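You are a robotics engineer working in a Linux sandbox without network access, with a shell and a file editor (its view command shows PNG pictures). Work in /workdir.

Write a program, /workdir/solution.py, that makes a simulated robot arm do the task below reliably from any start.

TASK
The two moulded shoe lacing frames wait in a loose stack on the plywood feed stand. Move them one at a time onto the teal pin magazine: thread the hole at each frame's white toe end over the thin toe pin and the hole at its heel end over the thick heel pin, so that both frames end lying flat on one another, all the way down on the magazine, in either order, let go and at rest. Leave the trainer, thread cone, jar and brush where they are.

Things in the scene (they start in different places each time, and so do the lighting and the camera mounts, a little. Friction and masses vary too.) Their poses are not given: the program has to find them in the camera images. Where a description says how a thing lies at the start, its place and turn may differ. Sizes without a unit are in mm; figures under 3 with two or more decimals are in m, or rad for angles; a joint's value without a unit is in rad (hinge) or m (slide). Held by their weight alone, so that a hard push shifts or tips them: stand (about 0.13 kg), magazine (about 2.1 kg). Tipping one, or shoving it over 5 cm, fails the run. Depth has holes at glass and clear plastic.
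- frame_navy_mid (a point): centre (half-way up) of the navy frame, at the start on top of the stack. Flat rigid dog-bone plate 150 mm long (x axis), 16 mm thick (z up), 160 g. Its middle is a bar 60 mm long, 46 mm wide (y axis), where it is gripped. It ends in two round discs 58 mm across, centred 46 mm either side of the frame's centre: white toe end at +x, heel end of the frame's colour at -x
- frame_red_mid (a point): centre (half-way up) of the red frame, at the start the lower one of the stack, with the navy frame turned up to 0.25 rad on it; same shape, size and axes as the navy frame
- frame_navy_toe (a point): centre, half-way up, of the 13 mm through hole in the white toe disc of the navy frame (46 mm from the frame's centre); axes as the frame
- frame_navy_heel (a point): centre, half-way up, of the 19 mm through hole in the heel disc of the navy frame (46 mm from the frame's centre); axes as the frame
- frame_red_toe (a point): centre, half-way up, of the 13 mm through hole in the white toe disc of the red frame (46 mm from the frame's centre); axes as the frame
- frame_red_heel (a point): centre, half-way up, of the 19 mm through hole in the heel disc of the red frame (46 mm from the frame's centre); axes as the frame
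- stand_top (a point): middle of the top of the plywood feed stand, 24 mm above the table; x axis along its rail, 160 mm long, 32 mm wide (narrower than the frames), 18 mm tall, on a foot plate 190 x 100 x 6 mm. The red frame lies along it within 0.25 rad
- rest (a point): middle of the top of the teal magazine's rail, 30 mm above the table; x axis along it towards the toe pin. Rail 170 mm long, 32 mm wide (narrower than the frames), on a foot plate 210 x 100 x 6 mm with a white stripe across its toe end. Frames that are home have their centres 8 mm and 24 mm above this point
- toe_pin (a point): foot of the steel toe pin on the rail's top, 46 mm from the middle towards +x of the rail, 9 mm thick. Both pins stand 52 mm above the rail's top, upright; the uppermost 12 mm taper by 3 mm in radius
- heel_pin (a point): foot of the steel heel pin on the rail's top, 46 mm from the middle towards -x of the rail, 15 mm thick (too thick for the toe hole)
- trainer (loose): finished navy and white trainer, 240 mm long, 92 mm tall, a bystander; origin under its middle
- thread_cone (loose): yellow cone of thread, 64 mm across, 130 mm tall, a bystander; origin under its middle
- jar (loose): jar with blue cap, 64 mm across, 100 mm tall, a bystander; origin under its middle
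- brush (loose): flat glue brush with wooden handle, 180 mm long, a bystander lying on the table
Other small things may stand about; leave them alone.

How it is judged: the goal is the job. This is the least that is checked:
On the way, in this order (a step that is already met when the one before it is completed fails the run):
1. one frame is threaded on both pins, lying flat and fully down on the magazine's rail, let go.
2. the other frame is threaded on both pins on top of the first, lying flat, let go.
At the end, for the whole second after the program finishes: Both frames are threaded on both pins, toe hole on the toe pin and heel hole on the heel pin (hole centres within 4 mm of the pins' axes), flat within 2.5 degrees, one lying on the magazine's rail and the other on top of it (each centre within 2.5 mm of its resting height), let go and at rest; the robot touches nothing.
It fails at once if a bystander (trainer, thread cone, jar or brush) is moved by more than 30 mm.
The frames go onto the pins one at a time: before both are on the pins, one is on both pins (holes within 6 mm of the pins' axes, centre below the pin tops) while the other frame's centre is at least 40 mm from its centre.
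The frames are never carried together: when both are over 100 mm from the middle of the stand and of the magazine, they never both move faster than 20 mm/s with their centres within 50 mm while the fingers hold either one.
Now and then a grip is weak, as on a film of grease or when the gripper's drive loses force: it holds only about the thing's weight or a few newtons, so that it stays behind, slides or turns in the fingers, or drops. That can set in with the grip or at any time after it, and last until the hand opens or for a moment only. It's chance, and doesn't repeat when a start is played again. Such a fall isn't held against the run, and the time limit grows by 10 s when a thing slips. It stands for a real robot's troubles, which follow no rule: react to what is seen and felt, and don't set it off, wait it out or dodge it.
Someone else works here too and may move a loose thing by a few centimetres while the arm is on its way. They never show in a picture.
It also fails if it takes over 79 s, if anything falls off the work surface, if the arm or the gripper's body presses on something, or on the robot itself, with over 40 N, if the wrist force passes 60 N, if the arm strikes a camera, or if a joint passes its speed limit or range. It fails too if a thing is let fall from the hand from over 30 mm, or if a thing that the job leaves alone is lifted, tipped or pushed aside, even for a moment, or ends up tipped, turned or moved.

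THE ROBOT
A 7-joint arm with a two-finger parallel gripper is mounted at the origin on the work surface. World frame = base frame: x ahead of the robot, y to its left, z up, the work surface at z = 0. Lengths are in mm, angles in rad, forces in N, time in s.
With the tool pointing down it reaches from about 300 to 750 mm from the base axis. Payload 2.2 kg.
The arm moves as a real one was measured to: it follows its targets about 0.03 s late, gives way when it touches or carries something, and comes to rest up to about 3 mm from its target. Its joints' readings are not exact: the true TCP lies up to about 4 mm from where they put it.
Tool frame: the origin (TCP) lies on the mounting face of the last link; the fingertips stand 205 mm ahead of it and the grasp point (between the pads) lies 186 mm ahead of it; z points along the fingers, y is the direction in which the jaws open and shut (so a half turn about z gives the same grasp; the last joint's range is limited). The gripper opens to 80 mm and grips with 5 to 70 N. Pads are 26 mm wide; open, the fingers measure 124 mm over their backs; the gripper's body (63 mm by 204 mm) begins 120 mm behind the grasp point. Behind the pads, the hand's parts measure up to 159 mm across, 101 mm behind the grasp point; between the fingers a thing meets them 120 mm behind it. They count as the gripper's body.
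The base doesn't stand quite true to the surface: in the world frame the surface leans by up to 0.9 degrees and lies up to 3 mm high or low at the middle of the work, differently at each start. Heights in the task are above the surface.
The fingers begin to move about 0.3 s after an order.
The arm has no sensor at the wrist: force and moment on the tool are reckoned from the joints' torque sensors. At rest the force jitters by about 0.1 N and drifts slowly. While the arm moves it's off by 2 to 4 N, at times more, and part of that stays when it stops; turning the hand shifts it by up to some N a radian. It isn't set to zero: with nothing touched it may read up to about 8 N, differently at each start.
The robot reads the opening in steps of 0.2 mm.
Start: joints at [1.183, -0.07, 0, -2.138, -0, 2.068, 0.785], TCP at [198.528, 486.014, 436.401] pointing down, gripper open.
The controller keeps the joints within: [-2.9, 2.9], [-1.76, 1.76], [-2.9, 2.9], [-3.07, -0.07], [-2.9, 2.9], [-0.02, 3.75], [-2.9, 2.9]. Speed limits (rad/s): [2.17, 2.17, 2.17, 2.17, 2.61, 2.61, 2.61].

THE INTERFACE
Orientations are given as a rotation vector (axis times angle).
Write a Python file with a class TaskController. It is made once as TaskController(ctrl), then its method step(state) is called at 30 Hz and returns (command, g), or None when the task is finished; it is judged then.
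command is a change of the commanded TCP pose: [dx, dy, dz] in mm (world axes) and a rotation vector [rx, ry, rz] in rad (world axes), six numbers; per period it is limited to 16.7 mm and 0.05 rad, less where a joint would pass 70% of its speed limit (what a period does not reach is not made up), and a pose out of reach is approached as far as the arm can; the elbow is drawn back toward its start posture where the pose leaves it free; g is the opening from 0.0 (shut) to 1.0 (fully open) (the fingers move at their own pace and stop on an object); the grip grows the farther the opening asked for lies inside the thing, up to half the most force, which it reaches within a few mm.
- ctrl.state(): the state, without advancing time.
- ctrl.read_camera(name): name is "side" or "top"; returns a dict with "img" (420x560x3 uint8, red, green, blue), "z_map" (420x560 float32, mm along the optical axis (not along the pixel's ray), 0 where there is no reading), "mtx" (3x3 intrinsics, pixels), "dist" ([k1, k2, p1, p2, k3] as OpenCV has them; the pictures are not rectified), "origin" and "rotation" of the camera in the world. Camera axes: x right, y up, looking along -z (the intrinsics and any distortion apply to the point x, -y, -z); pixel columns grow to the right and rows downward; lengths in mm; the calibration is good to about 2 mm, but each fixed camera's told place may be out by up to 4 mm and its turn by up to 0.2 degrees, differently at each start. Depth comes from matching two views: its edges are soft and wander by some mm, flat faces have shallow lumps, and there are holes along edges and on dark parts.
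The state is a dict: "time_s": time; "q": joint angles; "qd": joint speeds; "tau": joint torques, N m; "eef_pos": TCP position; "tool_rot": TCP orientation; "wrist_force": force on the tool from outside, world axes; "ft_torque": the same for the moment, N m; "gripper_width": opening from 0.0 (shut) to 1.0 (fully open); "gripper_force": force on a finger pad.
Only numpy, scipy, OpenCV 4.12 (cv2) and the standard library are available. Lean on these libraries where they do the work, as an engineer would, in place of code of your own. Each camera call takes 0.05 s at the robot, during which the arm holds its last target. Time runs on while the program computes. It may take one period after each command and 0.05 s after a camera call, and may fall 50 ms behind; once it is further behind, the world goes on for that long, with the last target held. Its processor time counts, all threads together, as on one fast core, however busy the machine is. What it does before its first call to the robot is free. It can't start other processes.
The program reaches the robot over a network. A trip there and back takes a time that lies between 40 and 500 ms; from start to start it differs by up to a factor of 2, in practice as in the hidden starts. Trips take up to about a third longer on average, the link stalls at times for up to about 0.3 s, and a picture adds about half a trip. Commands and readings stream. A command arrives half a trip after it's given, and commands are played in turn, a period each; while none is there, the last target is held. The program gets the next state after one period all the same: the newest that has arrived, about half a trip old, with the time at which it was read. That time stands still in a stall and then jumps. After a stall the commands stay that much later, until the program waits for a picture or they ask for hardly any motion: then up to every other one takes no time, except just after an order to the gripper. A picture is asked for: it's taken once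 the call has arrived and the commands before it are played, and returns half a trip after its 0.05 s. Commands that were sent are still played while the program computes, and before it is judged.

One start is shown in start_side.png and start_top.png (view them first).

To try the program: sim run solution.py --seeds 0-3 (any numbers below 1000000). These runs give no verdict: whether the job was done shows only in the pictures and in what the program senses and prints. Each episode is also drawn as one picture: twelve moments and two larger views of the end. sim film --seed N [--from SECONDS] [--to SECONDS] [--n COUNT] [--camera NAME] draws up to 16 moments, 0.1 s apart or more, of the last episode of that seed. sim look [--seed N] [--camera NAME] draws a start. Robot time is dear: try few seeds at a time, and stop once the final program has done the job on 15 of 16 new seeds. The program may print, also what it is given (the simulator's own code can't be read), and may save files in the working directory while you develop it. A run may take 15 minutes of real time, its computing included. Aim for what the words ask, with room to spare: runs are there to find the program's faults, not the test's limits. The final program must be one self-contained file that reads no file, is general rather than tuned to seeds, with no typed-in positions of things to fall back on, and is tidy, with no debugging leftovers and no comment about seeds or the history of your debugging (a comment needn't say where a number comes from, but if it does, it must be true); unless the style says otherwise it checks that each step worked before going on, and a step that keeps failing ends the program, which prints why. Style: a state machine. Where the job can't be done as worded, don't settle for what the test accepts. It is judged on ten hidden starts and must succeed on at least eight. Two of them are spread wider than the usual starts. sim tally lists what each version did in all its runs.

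```bash
cd /workdir; ls -la; sim --help; python3 -c "import cv2,scipy,numpy;print(cv2.__version__,scipy.__version__,numpy.__version__)"; nproc
```

View /workdir/start_side.png

View /workdir/start_top.png

```text
total 740
drwxr-xr-x  3 agent agent   4096 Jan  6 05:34 .
drwxr-xr-x 23 root  root    4096 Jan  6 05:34 ..
drwxr-xr-x  2 agent agent   4096 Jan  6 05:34 pics
-rw-r--r--  1 agent agent 377779 Jan  1  1970 start_side.png
-rw-r--r--  1 agent agent 362086 Jan  1  1970 start_top.png
usage: sim [-h] {run,look,film,tally} ...

positional arguments:
  {run,look,film,tally}

options:
  -h, --help            show this help message and exit
4.12.0 1.16.1 2.3.5
4
```

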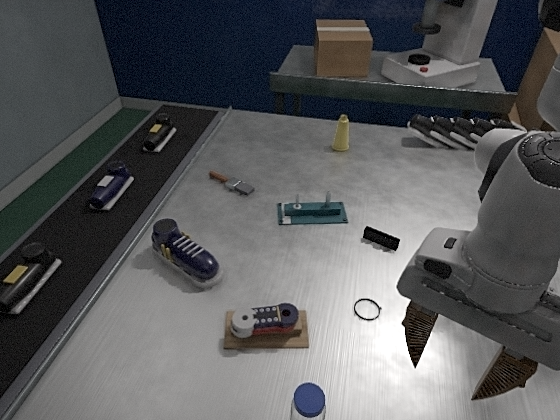

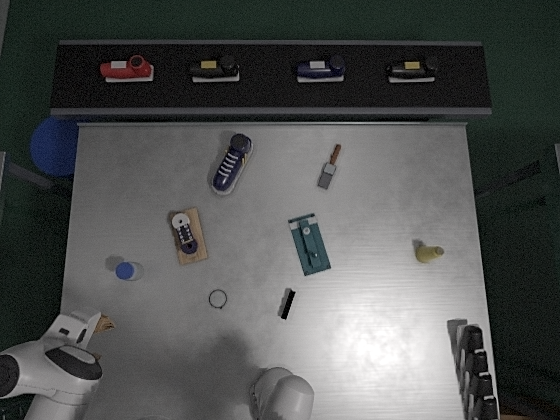

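```bash
cd /workdir; for c in run look film tally; do sim $c --help; done; ls pics; sim tally
```

```text
usage: sim run [-h] [--seeds SEEDS] [--film] program

positional arguments:
  program

options:
  -h, --help     show this help message and exit
  --seeds SEEDS
  --film
usage: sim look [-h] [--seed SEED] [--camera CAMERA]

options:
  -h, --help       show this help message and exit
  --seed SEED
  --camera CAMERA
usage: sim film [-h] [--seed SEED] [--from START] [--to STOP] [--n N]
                [--camera CAMERA]

options:
  -h, --help       show this help message and exit
  --seed SEED
  --from START
  --to STOP
  --n N
  --camera CAMERA
usage: sim tally [-h] [program]

positional arguments:
  program

options:
  -h, --help  show this help message and exit
no runs yet
```

```bash
cd /workdir; mkdir -p data; cat > cap.py <<'E'
import pickle, glob, numpy as np, time
class TaskController:
    def __init__(s, ctrl):
        s.c=ctrl; s.n=0
    def step(s, st):
        if s.n==0:
            d={'st':st,'side':[],'top':[]}
            for k in range(3):
                for n in ('side','top'):
                    t=s.c.state()['time_s']
                    d[n].append(s.c.read_camera(n))
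                    print(n,t,s.c.state()['time_s'])
            i=len(glob.glob('/workdir/data/cap*.pkl'))
            key=int(abs(d['top'][0]['origin'][0])*1000)%100000
            pickle.dump(d,open('/workdir/data/cap_%d.pkl'%key,'wb'))
            print(key, st)
            for n in ('side','top'):
                print({k:v for k,v in d[n][0].items() if k not in('img','z_map')})
        s.n+=1
        return None
E
time sim run cap.py --seeds 0-5; ls data pics
```

```text
seed 0: ran (2.33 s)
  peaks (forces smoothed over 0.04 s; joint_speed as a share of its limit): {'wrist_N': 0.02, 'joint_speed': 0.0}
  printed:
    side 0.0 0.125
    top 0.125 0.2667
    side 0.2667 0.475
    top 0.475 0.625
    side 0.625 0.825
    top 0.825 0.9833
    50310 {'time_s': 0.0, 'q': array([ 1.18277463e+00, -7.09858857e-02,  1.31605700e-05, -2.14072977e+00,
            1.43667800e-05,  2.06797947e+00,  7.85021926e-01]), 'qd': array([-0.00081682, -0.00024171, -0.00062209,  0.00018348,  0.00039733,
            0.00138142,  0.00013103]), 'tau': array([ 5.87602094e-01, -2.92832193e+01,  5.08639129e-01,  2.38544318e+01,
            7.69212140e-01,  2.42252735e+00, -4.68691801e-03]), 'eef_pos': array([198.3856767 , 485.37450287, 435.59799734]), 'tool_rot': array([ 2.60725421e+00,  1.75091566e+00, -2.31033038e-03]), 'wrist_force': array([ 1.46313159,  1.11549399, -1.76022208]), 'ft_torque': array([ 0.13765253, -0.31752942, -0.08718926]), 'gripper_force': 0.0, 'gripper_width': 1.0007453416149068}
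    {'mtx': array([[410.77895031,   0.        , 273.13042707],
           [  0.        , 410.77895031, 212.56625903],
           [  0.        ,   0.        ,   1.        ]]), 'dist': array([0.04208123, 0.        , 0.        , 0.        , 0.        ]), 'origin': array([370.07622589, 849.48878526, 793.4680698 ]), 'rotation': array([ 0.14796271, -1.2291562 , -2.61665745])}
    {'mtx': array([[351.58609895,   0.        , 278.46775201],
           [  0.        , 351.58609895, 213.88062886],
           [  0.        ,   0.        ,   1.        ]]), 'dist': array([-0.01355715,  0.        ,  0.        ,  0.        ,  0.        ]), 'origin': array([ 350.31051863,   -9.60526737, 1252.80459629]), 'rotation': array([ 0.16138782, -0.15180745, -1.57162827])}
seed 1: ran (2.31 s)
  peaks (forces smoothed over 0.04 s; joint_speed as a share of its limit): {'wrist_N': 0.02, 'joint_speed': 0.0}
  printed:
    side 0.0 0.1167
    top 0.1167 0.3
    side 0.3 0.475
    top 0.475 0.625
    side 0.625 0.7833
    top 0.7833 0.975
    50787 {'time_s': 0.0, 'q': array([ 1.18281930e+00, -7.09746680e-02, -2.48338310e-06, -2.14074478e+00,
            1.76983505e-05,  2.06801510e+00,  7.84995014e-01]), 'qd': array([-0.00068783, -0.00028149,  0.00100272,  0.00107016,  0.00067066,
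            0.00062549,  0.00030137]), 'tau': array([ 1.70020560e-01, -2.82141662e+01,  9.85728621e-02,  2.45321083e+01,
            5.38893719e-01,  3.09382820e+00, -1.54913191e-02]), 'eef_pos': array([198.37215043, 485.38185708, 435.58827401]), 'tool_rot': array([ 2.60721373e+00,  1.75099136e+00, -2.30161163e-03]), 'wrist_force': array([-0.30262501, -2.2731176 , -0.48653557]), 'ft_torque': array([-0.08804176,  0.02818554, -0.09721595]), 'gripper_force': 0.0, 'gripper_width': 1.0007453416149068}
    {'mtx': array([[410.77895031,   0.        , 273.13042707],
           [  0.        , 410.77895031, 212.56625903],
           [  0.        ,   0.        ,   1.        ]]), 'dist': array([0.04208123, 0.        , 0.        , 0.        , 0.        ]), 'origin': array([379.3061764 , 871.27728525, 799.63720381]), 'rotation': array([ 0.15366127, -1.23720633, -2.65105815])}
    {'mtx': array([[351.58609895,   0.        , 278.46775201],
           [  0.        , 351.58609895, 213.88062886],
           [  0.        ,   0.        ,   1.        ]]), 'dist': array([-0.01355715,  0.        ,  0.        ,  0.        ,  0.        ]), 'origin': array([ 350.78747807,   11.72003216, 1275.69669754]), 'rotation': array([ 0.15579272, -0.15137769, -1.60595128])}
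seed 2: ran (2.47 s)
  peaks (forces smoothed over 0.04 s; joint_speed as a share of its limit): {'wrist_N': 0.02, 'joint_speed': 0.0}
  printed:
    side 0.0 0.2333
    top 0.2333 0.4083
    side 0.4083 0.6
    top 0.6 0.7583
    side 0.7583 0.95
    top 0.95 1.125
    41263 {'time_s': 0.0, 'q': array([ 1.18279650e+00, -7.09724859e-02,  3.77169875e-07, -2.14073080e+00,
            3.84283522e-06,  2.06802722e+00,  7.85003832e-01]), 'qd': array([ 4.72244614e-04,  5.32236199e-04,  5.96906421e-04,  1.55049631e-04,
            8.36834870e-04,  5.52203503e-04, -3.73507796e-05]), 'tau': array([-1.41203403e-02, -2.94834858e+01, -7.52708160e-02,  2.44361848e+01,
            4.28556608e-01,  2.82305306e+00,  7.95418167e-02]), 'eef_pos': array([198.38421478, 485.38186814, 435.59468289]), 'tool_rot': array([ 2.60723569e+00,  1.75096420e+00, -2.25962174e-03]), 'wrist_force': array([-0.12456318,  0.12837653, -1.83250454]), 'ft_torque': array([0.06030619, 0.12200783, 0.00273963]), 'gripper_force': 0.0, 'gripper_width': 1.0007453416149068}
    {'mtx': array([[410.77895031,   0.        , 273.13042707],
           [  0.        , 410.77895031, 212.56625903],
           [  0.        ,   0.        ,   1.        ]]), 'dist': array([0.04208123, 0.        , 0.        , 0.        , 0.        ]), 'origin': array([362.93631303, 864.75505778, 827.04718688]), 'rotation': array([ 0.16719376, -1.21318171, -2.62570107])}
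    {'mtx': array([[351.58609895,   0.        , 278.46775201],
           [  0.        , 351.58609895, 213.88062886],
           [  0.        ,   0.        ,   1.        ]]), 'dist': array([-0.01355715,  0.        ,  0.        ,  0.        ,  0.        ]), 'origin': array([ 341.26390017,   15.31133096, 1274.80186071]), 'rotation': array([ 0.16119011, -0.16572319, -1.66836547])}
seed 3: ran (2.1 s)
  peaks (forces smoothed over 0.04 s; joint_speed as a share of its limit): {'wrist_N': 0.02, 'joint_speed': 0.0}
  printed:
    side 0.0 0.1
    top 0.1 0.25
    side 0.25 0.3833
    top 0.3833 0.5083
    side 0.5083 0.65
    top 0.65 0.775
    38920 {'time_s': 0.0, 'q': array([ 1.18270201e+00, -7.09753197e-02, -3.02998626e-05, -2.14073246e+00,
            4.05256281e-05,  2.06800884e+00,  7.85008192e-01]), 'qd': array([ 8.95915489e-05,  5.27455221e-04, -1.88939279e-04, -1.09743953e-03,
           -2.89540632e-04, -7.76491147e-04,  4.00049551e-05]), 'tau': array([  0.79813313, -27.60502324,   0.74312125,  22.47541827,
             0.62460136,   2.2892247 ,   0.06082838]), 'eef_pos': array([198.4423722 , 485.35526189, 435.59378589]), 'tool_rot': array([ 2.60738014e+00,  1.75078322e+00, -2.31226318e-03]), 'wrist_force': array([0.89429883, 0.7977547 , 1.64873151]), 'ft_torque': array([ 0.10567783, -0.09749662, -0.01495188]), 'gripper_force': 0.0, 'gripper_width': 1.0007453416149068}
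    {'mtx': array([[410.77895031,   0.        , 273.13042707],
           [  0.        , 410.77895031, 212.56625903],
           [  0.        ,   0.        ,   1.        ]]), 'dist': array([0.04208123, 0.        , 0.        , 0.        , 0.        ]), 'origin': array([337.81505743, 874.64372878, 781.25548593]), 'rotation': array([ 0.1757838 , -1.27803798, -2.61084364])}
    {'mtx': array([[351.58609895,   0.        , 278.46775201],
           [  0.        , 351.58609895, 213.88062886],
           [  0.        ,   0.        ,   1.        ]]), 'dist': array([-0.01355715,  0.        ,  0.        ,  0.        ,  0.        ]), 'origin': array([ 338.92020462,    6.15875583, 1271.35899733]), 'rotation': array([ 0.1580349 , -0.13821639, -1.54360871])}
seed 4: ran (2.34 s)
  peaks (forces smoothed over 0.04 s; joint_speed as a share of its limit): {'wrist_N': 0.02, 'joint_speed': 0.0}
  printed:
    side 0.0 0.1417
    top 0.1417 0.3083
    side 0.3083 0.4667
    top 0.4667 0.6417
    side 0.6417 0.8417
    top 0.8417 0.9833
    46882 {'time_s': 0.0, 'q': array([ 1.18281127e+00, -7.09742528e-02,  1.68705309e-06, -2.14072272e+00,
            2.09581968e-05,  2.06800688e+00,  7.84978453e-01]), 'qd': array([-2.32564993e-04, -4.28566388e-04, -4.41641410e-04,  4.94219520e-04,
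            3.76295628e-04,  3.35793611e-04, -3.20805954e-05]), 'tau': array([-1.24706075e+00, -2.84468869e+01, -1.30969060e+00,  2.47236231e+01,
           -2.51021731e-02,  3.28908322e+00, -1.13934271e-01]), 'eef_pos': array([198.37535345, 485.38484887, 435.59758041]), 'tool_rot': array([ 2.60721199e+00,  1.75101124e+00, -2.28637811e-03]), 'wrist_force': array([-3.13450094, -0.99113884, -0.52911912]), 'ft_torque': array([-0.11502212,  0.47956826, -0.18482851]), 'gripper_force': 0.0, 'gripper_width': 1.0007453416149068}
    {'mtx': array([[410.77895031,   0.        , 273.13042707],
           [  0.        , 410.77895031, 212.56625903],
           [  0.        ,   0.        ,   1.        ]]), 'dist': array([0.04208123, 0.        , 0.        , 0.        , 0.        ]), 'origin': array([392.28906634, 846.32156765, 814.8499159 ]), 'rotation': array([ 0.11574258, -1.23173434, -2.66599274])}
    {'mtx': array([[351.58609895,   0.        , 278.46775201],
           [  0.        , 351.58609895, 213.88062886],
           [  0.        ,   0.        ,   1.        ]]), 'dist': array([-0.01355715,  0.        ,  0.        ,  0.        ,  0.        ]), 'origin': array([3.46882763e+02, 1.24693578e+00, 1.28224493e+03]), 'rotation': array([ 0.15709295, -0.15249437, -1.47687388])}
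seed 5: ran (2.4 s)
  peaks (forces smoothed over 0.04 s; joint_speed as a share of its limit): {'wrist_N': 0.02, 'joint_speed': 0.0}
  printed:
    side 0.0 0.1083
    top 0.1083 0.4667
    side 0.4667 0.625
    top 0.625 0.775
    side 0.775 0.9333
    top 0.9333 1.0667
    44219 {'time_s': 0.0, 'q': array([ 1.18280329e+00, -7.09867917e-02, -3.15720682e-06, -2.14075349e+00,
            2.35948046e-05,  2.06799113e+00,  7.84973980e-01]), 'qd': array([-3.98902690e-04, -2.91012270e-04, -4.21266579e-05,  5.71898367e-05,
            2.64511269e-04, -9.54293504e-04, -6.91575946e-04]), 'tau': array([ -0.22960182, -28.98366986,  -0.3073344 ,  24.35909579,
             0.69715508,   3.13740497,   0.27101518]), 'eef_pos': array([198.37780763, 485.3733713 , 435.58848052]), 'tool_rot': array([ 2.60720648e+00,  1.75098939e+00, -2.33300340e-03]), 'wrist_force': array([-0.45052623, -1.05524329, -0.46153171]), 'ft_torque': array([-0.30288282,  0.04832837,  0.1896909 ]), 'gripper_force': 0.0, 'gripper_width': 1.0007453416149068}
    {'mtx': array([[410.77895031,   0.        , 273.13042707],
           [  0.        , 410.77895031, 212.56625903],
           [  0.        ,   0.        ,   1.        ]]), 'dist': array([0.04208123, 0.        , 0.        , 0.        , 0.        ]), 'origin': array([353.73531344, 857.10272206, 812.40529679]), 'rotation': array([ 0.18415488, -1.24272671, -2.64889237])}
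    {'mtx': array([[351.58609895,   0.        , 278.46775201],
           [  0.        , 351.58609895, 213.88062886],
           [  0.        ,   0.        ,   1.        ]]), 'dist': array([-0.01355715,  0.        ,  0.        ,  0.        ,  0.        ]), 'origin': array([ 344.21936362,    6.87866001, 1263.44949555]), 'rotation': array([ 0.15049837, -0.15646317, -1.57972531])}
6 run
data:
cap_38920.pkl
cap_41263.pkl
cap_44219.pkl
cap_46882.pkl
cap_50310.pkl
cap_50787.pkl

pics:

real	0m14.911s
user	0m0.030s
sys	0m0.008s
```

```bash
cd /workdir; mv data/cap_50310.pkl data/s0.pkl; mv data/cap_50787.pkl data/s1.pkl; mv data/cap_41263.pkl data/s2.pkl; mv data/cap_38920.pkl data/s3.pkl; mv data/cap_46882.pkl data/s4.pkl; mv data/cap_44219.pkl data/s5.pkl
cat > v1.py <<'E'
import pickle,cv2,numpy as np
rows=[]
for s in range(6):
    d=pickle.load(open(f'data/s{s}.pkl','rb'))
    rows.append(np.hstack([d['side'][0]['img'],d['top'][0]['img']]))
im=np.vstack([np.hstack(rows[i:i+2]) for i in (0,2,4)])
cv2.imwrite('a.png',im[...,::-1])
E
python3 v1.py; python3 -c "import matplotlib"
```

View /workdir/a.png

```text
Traceback (most recent call last):
  File "<string>", line 1, in <module>
    import matplotlib
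ModuleNotFoundError: No module named 'matplotlib'
```

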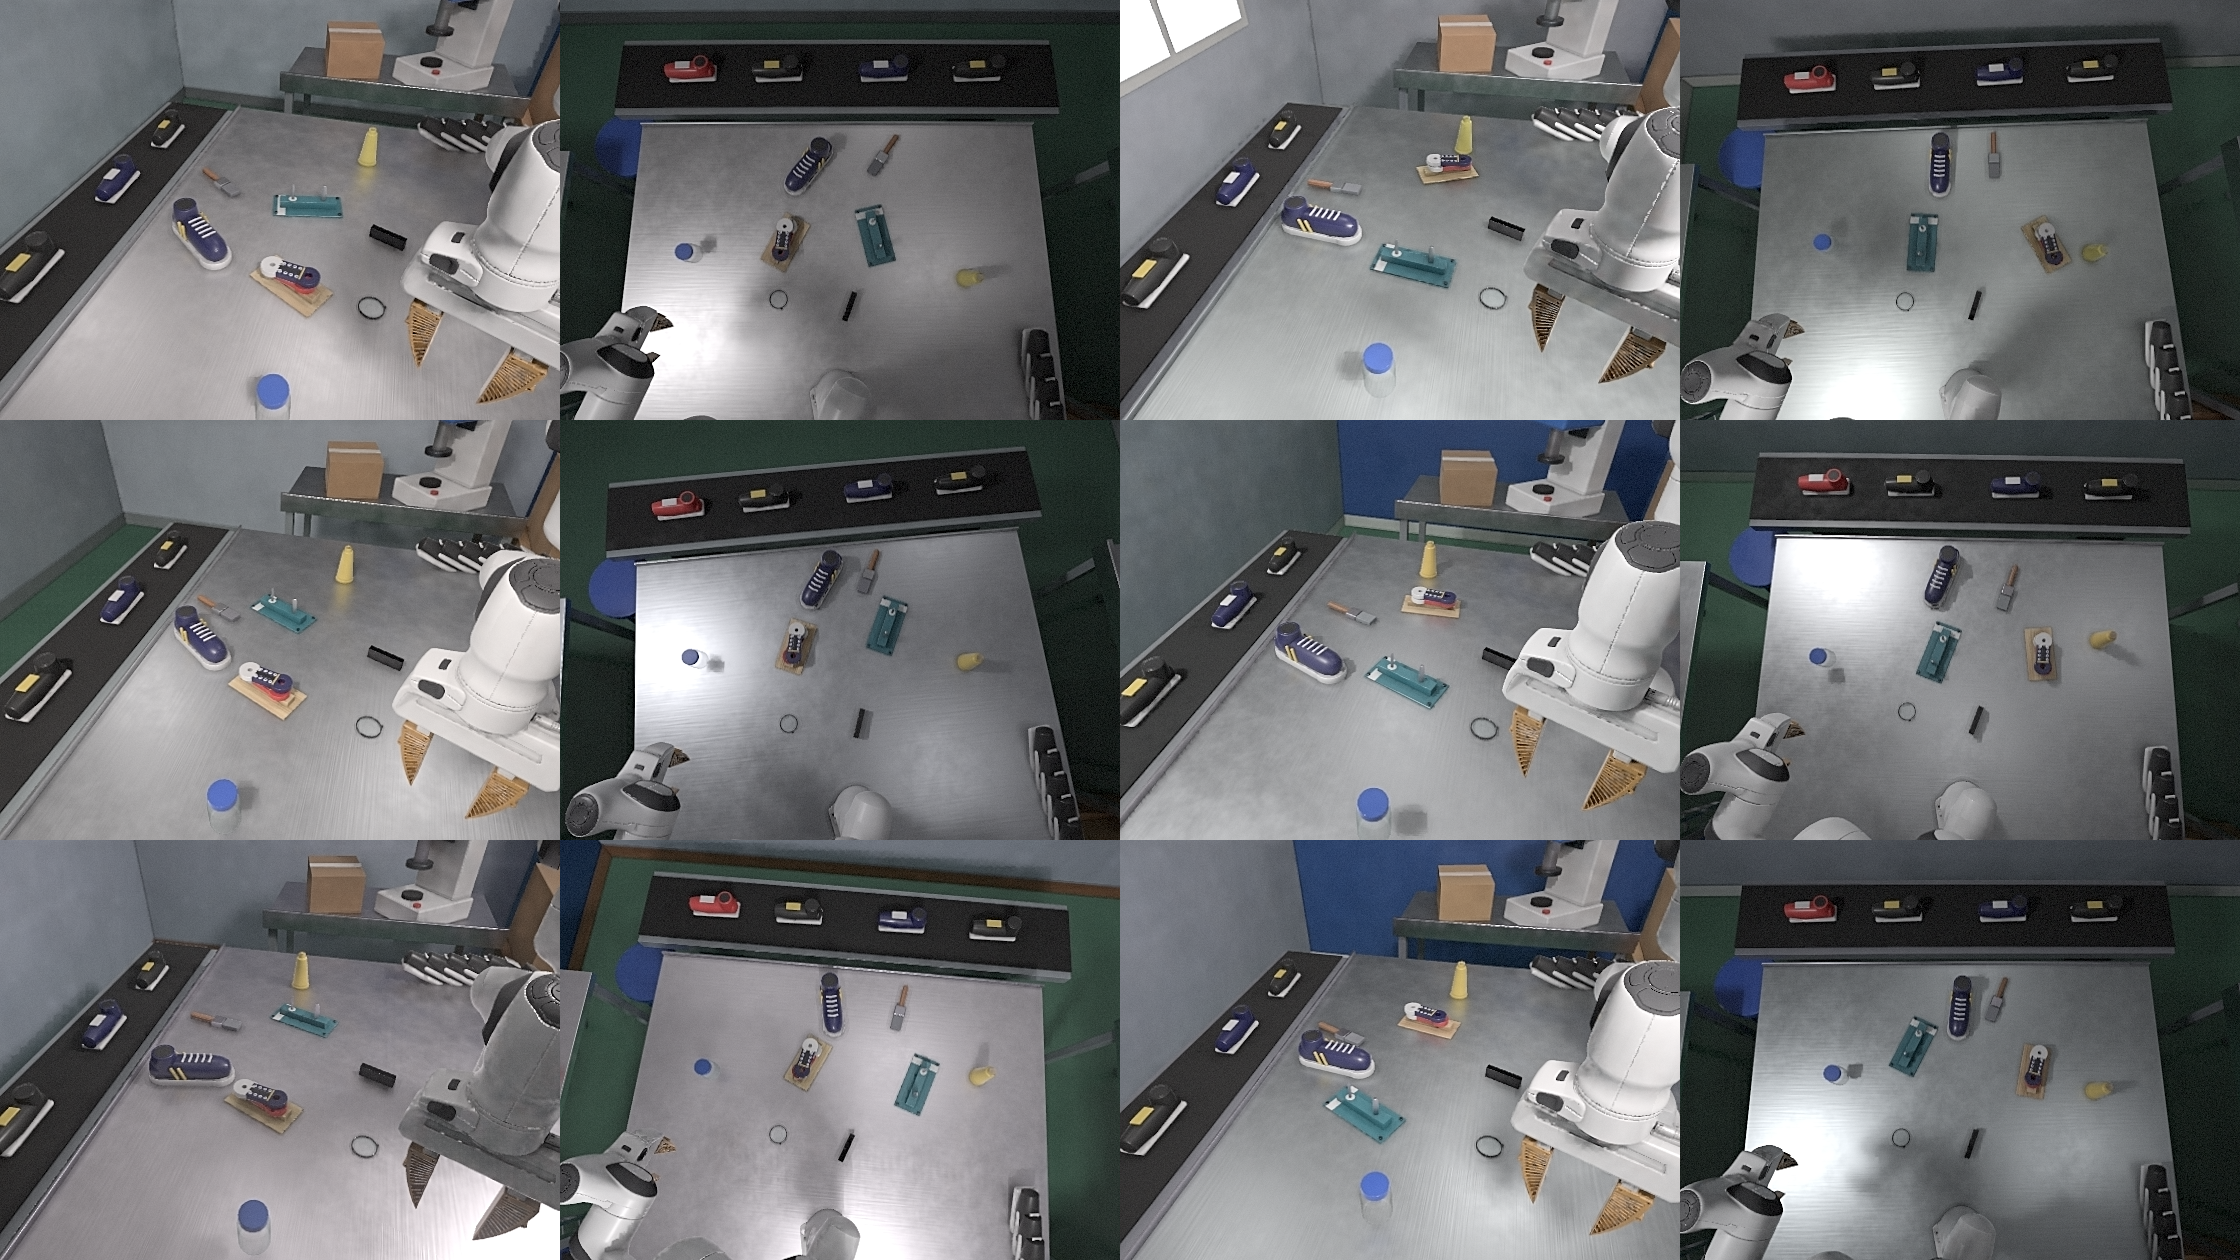

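```bash
cd /workdir; cat > geo.py <<'E'
import pickle,cv2,numpy as np
from scipy.spatial.transform import Rotation as Rot
F=np.diag([1.,-1,-1])
def RT(c):
    R=Rot.from_rotvec(c['rotation']).as_matrix()@F
    return R,np.array(c['origin'])
def proj(c,P):
    R,o=RT(c); p=(np.asarray(P,float).reshape(-1,3)-o)@R
    x=p[:,:2]/p[:,2:]; r2=(x**2).sum(1,keepdims=True)
    x=x*(1+c['dist'][0]*r2); K=c['mtx']
    return x*[K[0,0],K[1,1]]+K[:2,2]
def cloud(c):
    R,o=RT(c); v,u=np.mgrid[:420,:560]
    n=cv2.undistortPoints(np.stack([u,v],-1).reshape(-1,1,2).astype(np.float64),c['mtx'],c['dist']).reshape(420,560,2)
    ray=np.dstack([n,np.ones((420,560))])@R.T
    return o+ray*c['z_map'][...,None], c['z_map']>0
def load(s): return pickle.load(open(f'data/s{s}.pkl','rb'))
E
cat > v2.py <<'E'
from geo import *
import sys
rows=[]
for s in (0,1,4):
    d=load(s); row=[]; row2=[]
    for n in ('side','top'):
        c=d[n][0]; P,ok=cloud(c)
        img=np.mean([x['img'] for x in d[n]],0).astype(np.uint8)
        hsv=cv2.cvtColor(img,cv2.COLOR_RGB2HSV)
        ws=ok&(P[...,0]>300)&(P[...,0]<750)&(abs(P[...,1])<400)&(P[...,2]<80)&(P[...,2]>-20)
        for m in ((hsv[...,0]>80)&(hsv[...,0]<100)&(hsv[...,1]>100), ((hsv[...,0]<5)|(hsv[...,0]>170))&(hsv[...,1]>100)):
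            pass
        m1=ws&(hsv[...,0]>80)&(hsv[...,0]<100)&(hsv[...,1]>100)
        if n=='side':
            m2=ws&((hsv[...,0]<5)|(hsv[...,0]>170))&(hsv[...,1]>120)
            cs=[np.median(P[m1],0),np.median(P[m2],0)]; print(cs)
        for cc in cs:
            u,v=proj(c,cc)[0].astype(int); h=50 if n=='side' else 40
            sl=np.s_[v-h:v+h,u-h:u+h]
            row.append(cv2.resize(c['img'][sl],(480,480),interpolation=cv2.INTER_CUBIC)[...,::-1])
            z=cv2.applyColorMap(np.clip((P[...,2]+10)*2.8,0,255).astype(np.uint8),cv2.COLORMAP_TURBO); z[~ok]=0
            row2.append(cv2.resize(z[sl],(480,480),interpolation=cv2.INTER_NEAREST))
    cv2.imwrite(f'b{s}.png',np.vstack([np.hstack(row),np.hstack(row2)]))
    print(np.std(d['top'][0]['img'].astype(float)-d['top'][1]['img']), np.median(abs(d['top'][0]['z_map']-d['top'][1]['z_map'])))
E
python3 v2.py
```

View /workdir/b0.png

View /workdir/b1.png

```text
[array([ 499.12646191, -112.9953918 ,    8.18243478]), array([464.42721886, 224.03038093,  36.34405222])]
5.845105482793547 3.2213135
[array([489.60707602, 158.79242265,   8.47067485]), array([ 487.62027038, -282.51447002,   40.91967213])]
4.942117983766764 3.1834717
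[array([ 507.89996706, -255.3507815 ,   13.02354144]), array([531.1159215 , 173.29812177,  37.38276223])]
4.102121252970821 3.2301025
```

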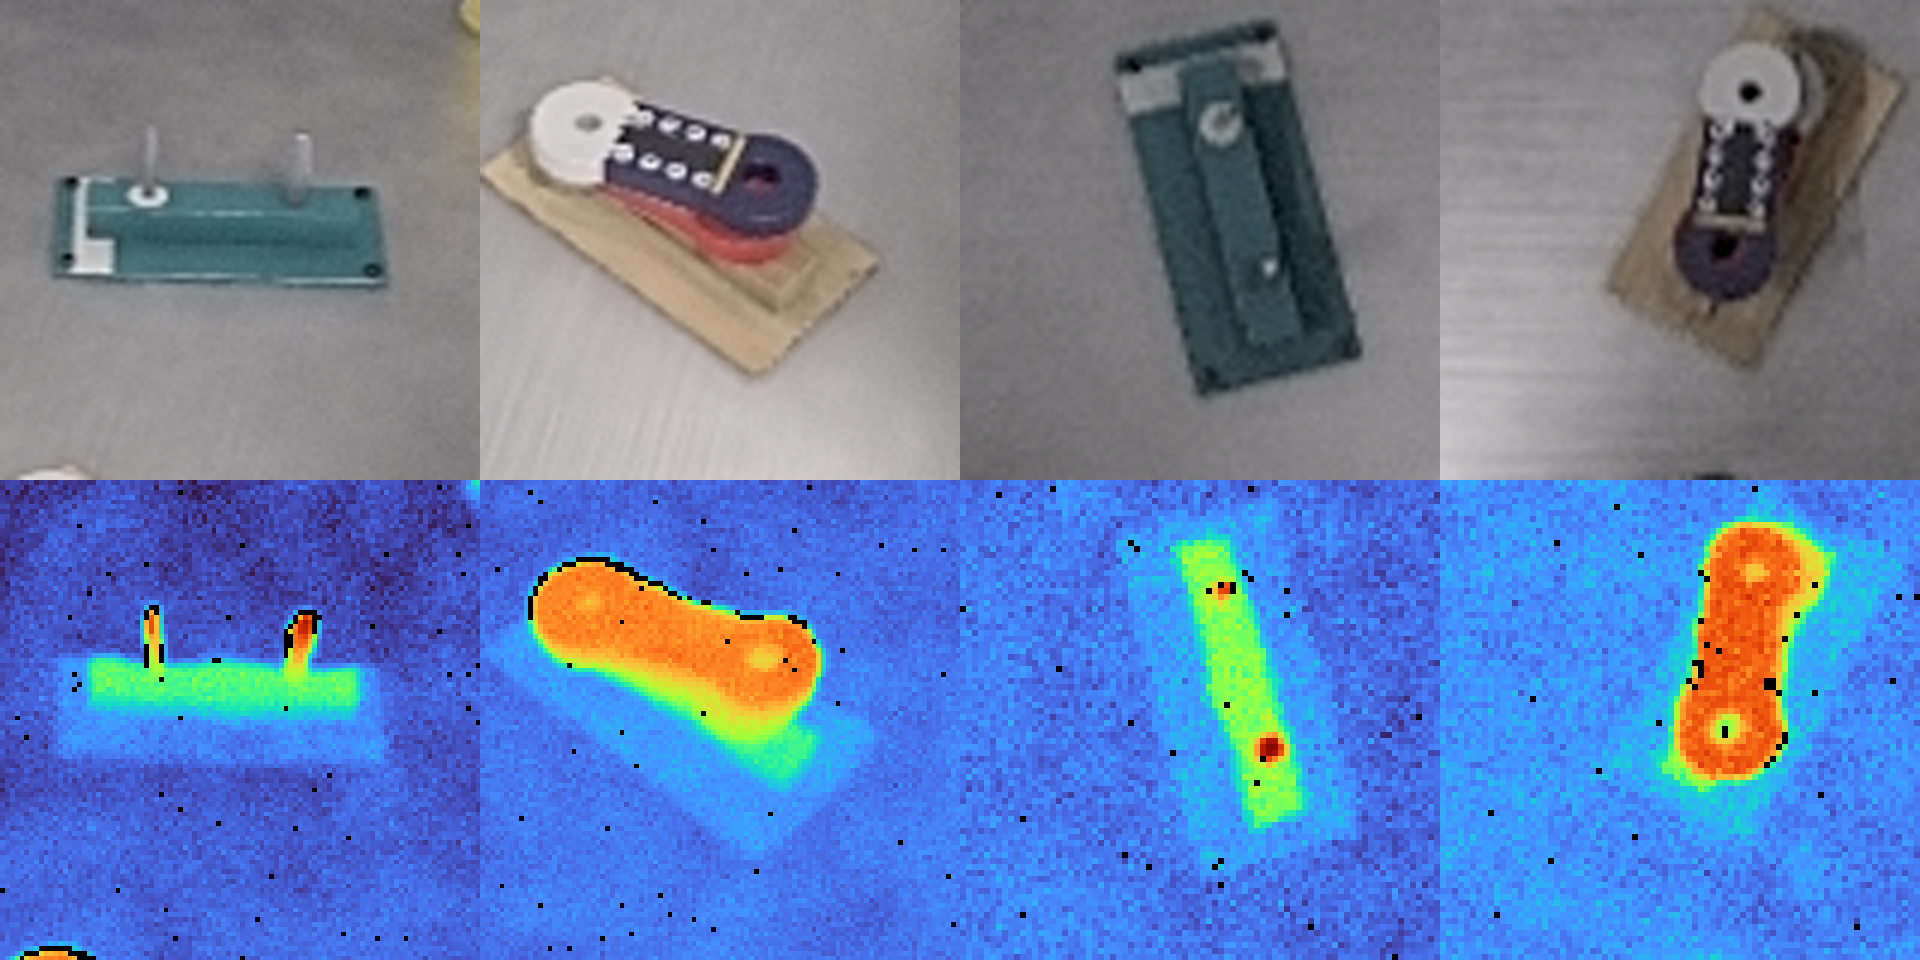

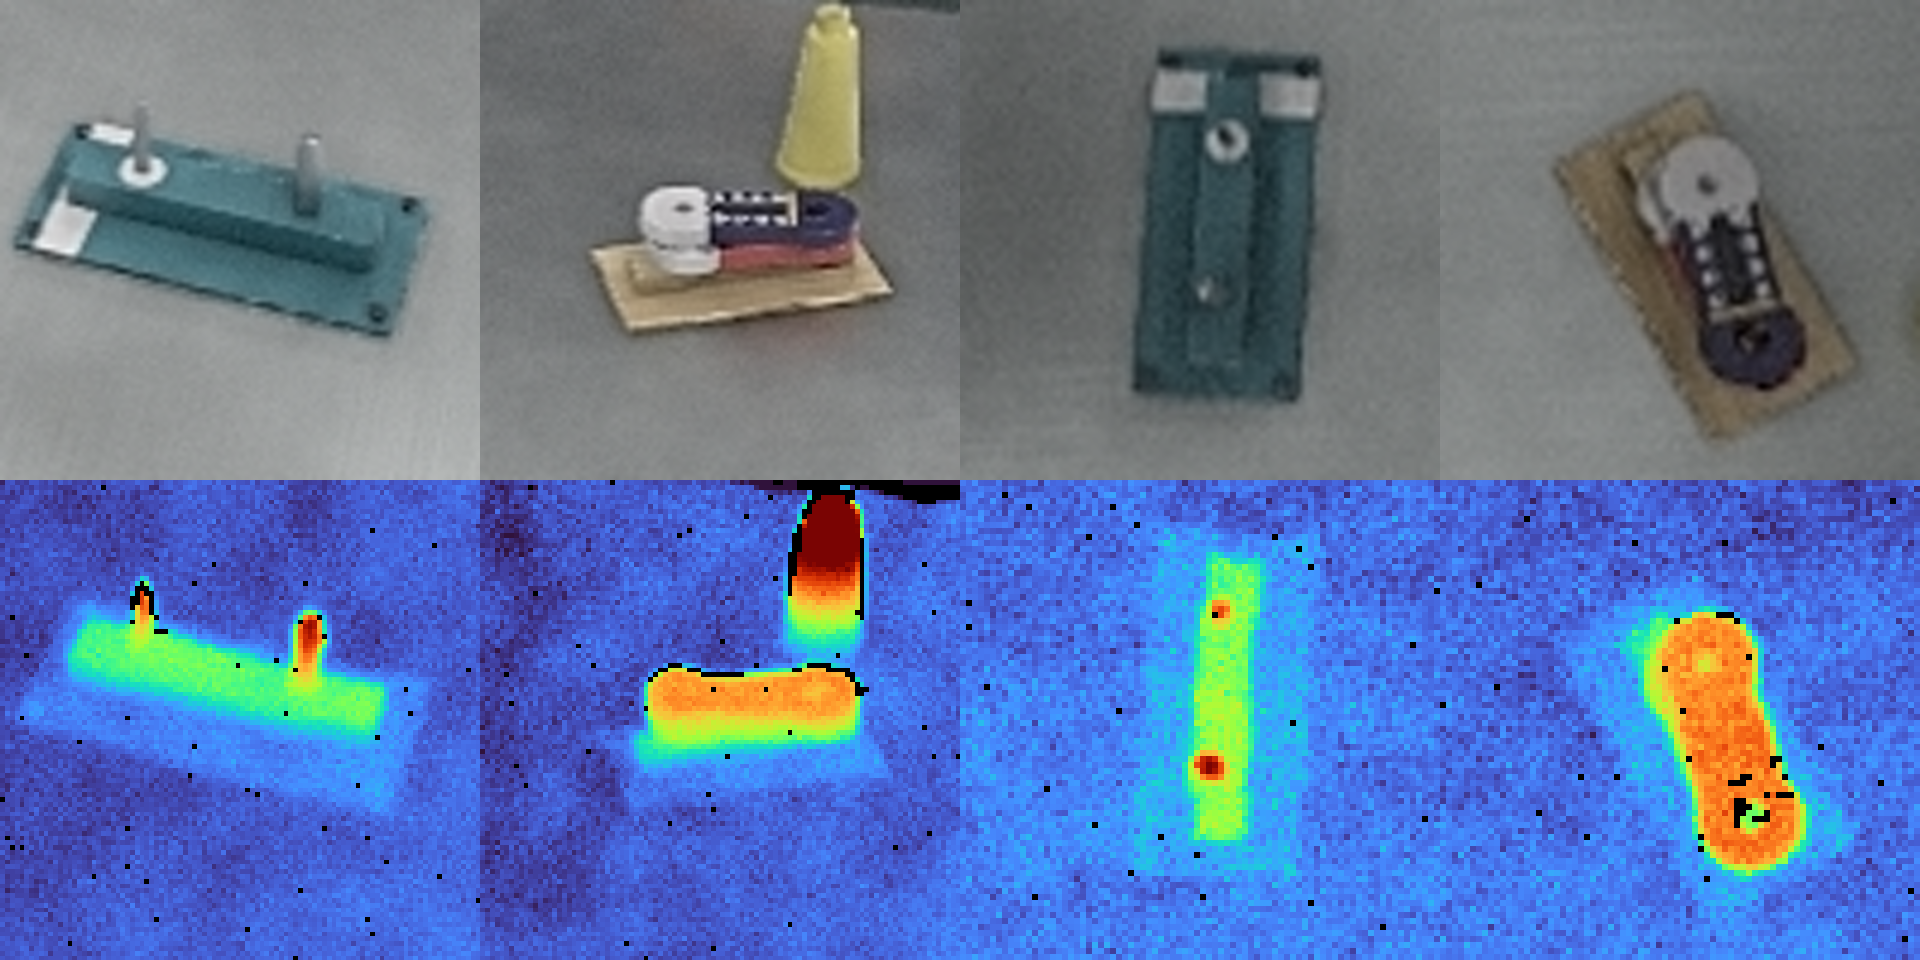

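```bash
cd /workdir; cat > v3.py <<'E'
from geo import *
rows=[]
for s in range(6):
    d=load(s); row=[]
    for n in ('side','top'):
        res=[]
        for c in d[n]:
            P,ok=cloud(c)
            ws=ok&(P[...,0]>250)&(P[...,0]<780)&(abs(P[...,1])<480)&(abs(P[...,2])<25)
            A=np.dstack([np.ones(ok.shape),P[...,0]-500,P[...,1]])
            m=ws
            for t in (12,8,6,6):
                co=np.linalg.lstsq(A[m],P[...,2][m],rcond=None)[0]; r=P[...,2]-A@co; m=ws&(abs(r)<t)
            res.append(r)
        print(s,n,co[0].round(2),np.degrees(co[1:]).round(2),r[m].std().round(2))
        for r in res[:2]:
            rr=cv2.GaussianBlur((r*m).astype(np.float32),(0,0),3)/(cv2.GaussianBlur(m.astype(np.float32),(0,0),3)+1e-6)
            z=cv2.applyColorMap(np.clip(128+rr*32,0,255).astype(np.uint8),cv2.COLORMAP_TURBO); z[~ws]=0
            row.append(z[100:400,50:510])
    rows.append(np.hstack(row))
cv2.imwrite('a.png',np.vstack(rows[:3]))
E
python3 v3.py
```

View /workdir/a.png

```text
0 side 0.42 [-0.21  0.55] 1.93
0 top 4.18 [-0.02  0.56] 2.55
1 side -1.04 [-0.81 -0.04] 2.02
1 top 2.93 [-0.82  0.16] 2.59
2 side -2.37 [0.37 0.65] 2.02
2 top 1.08 [0.32 0.6 ] 2.58
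3 side -0.94 [0.88 0.02] 1.99
3 top 0.93 [0.87 0.11] 2.59
4 side -0.41 [-0.59 -0.08] 2.01
4 top 2.1 [-0.54 -0.19] 2.6
5 side -3.1 [0.03 0.82] 1.99
5 top -0.27 [0.04 0.74] 2.58
```

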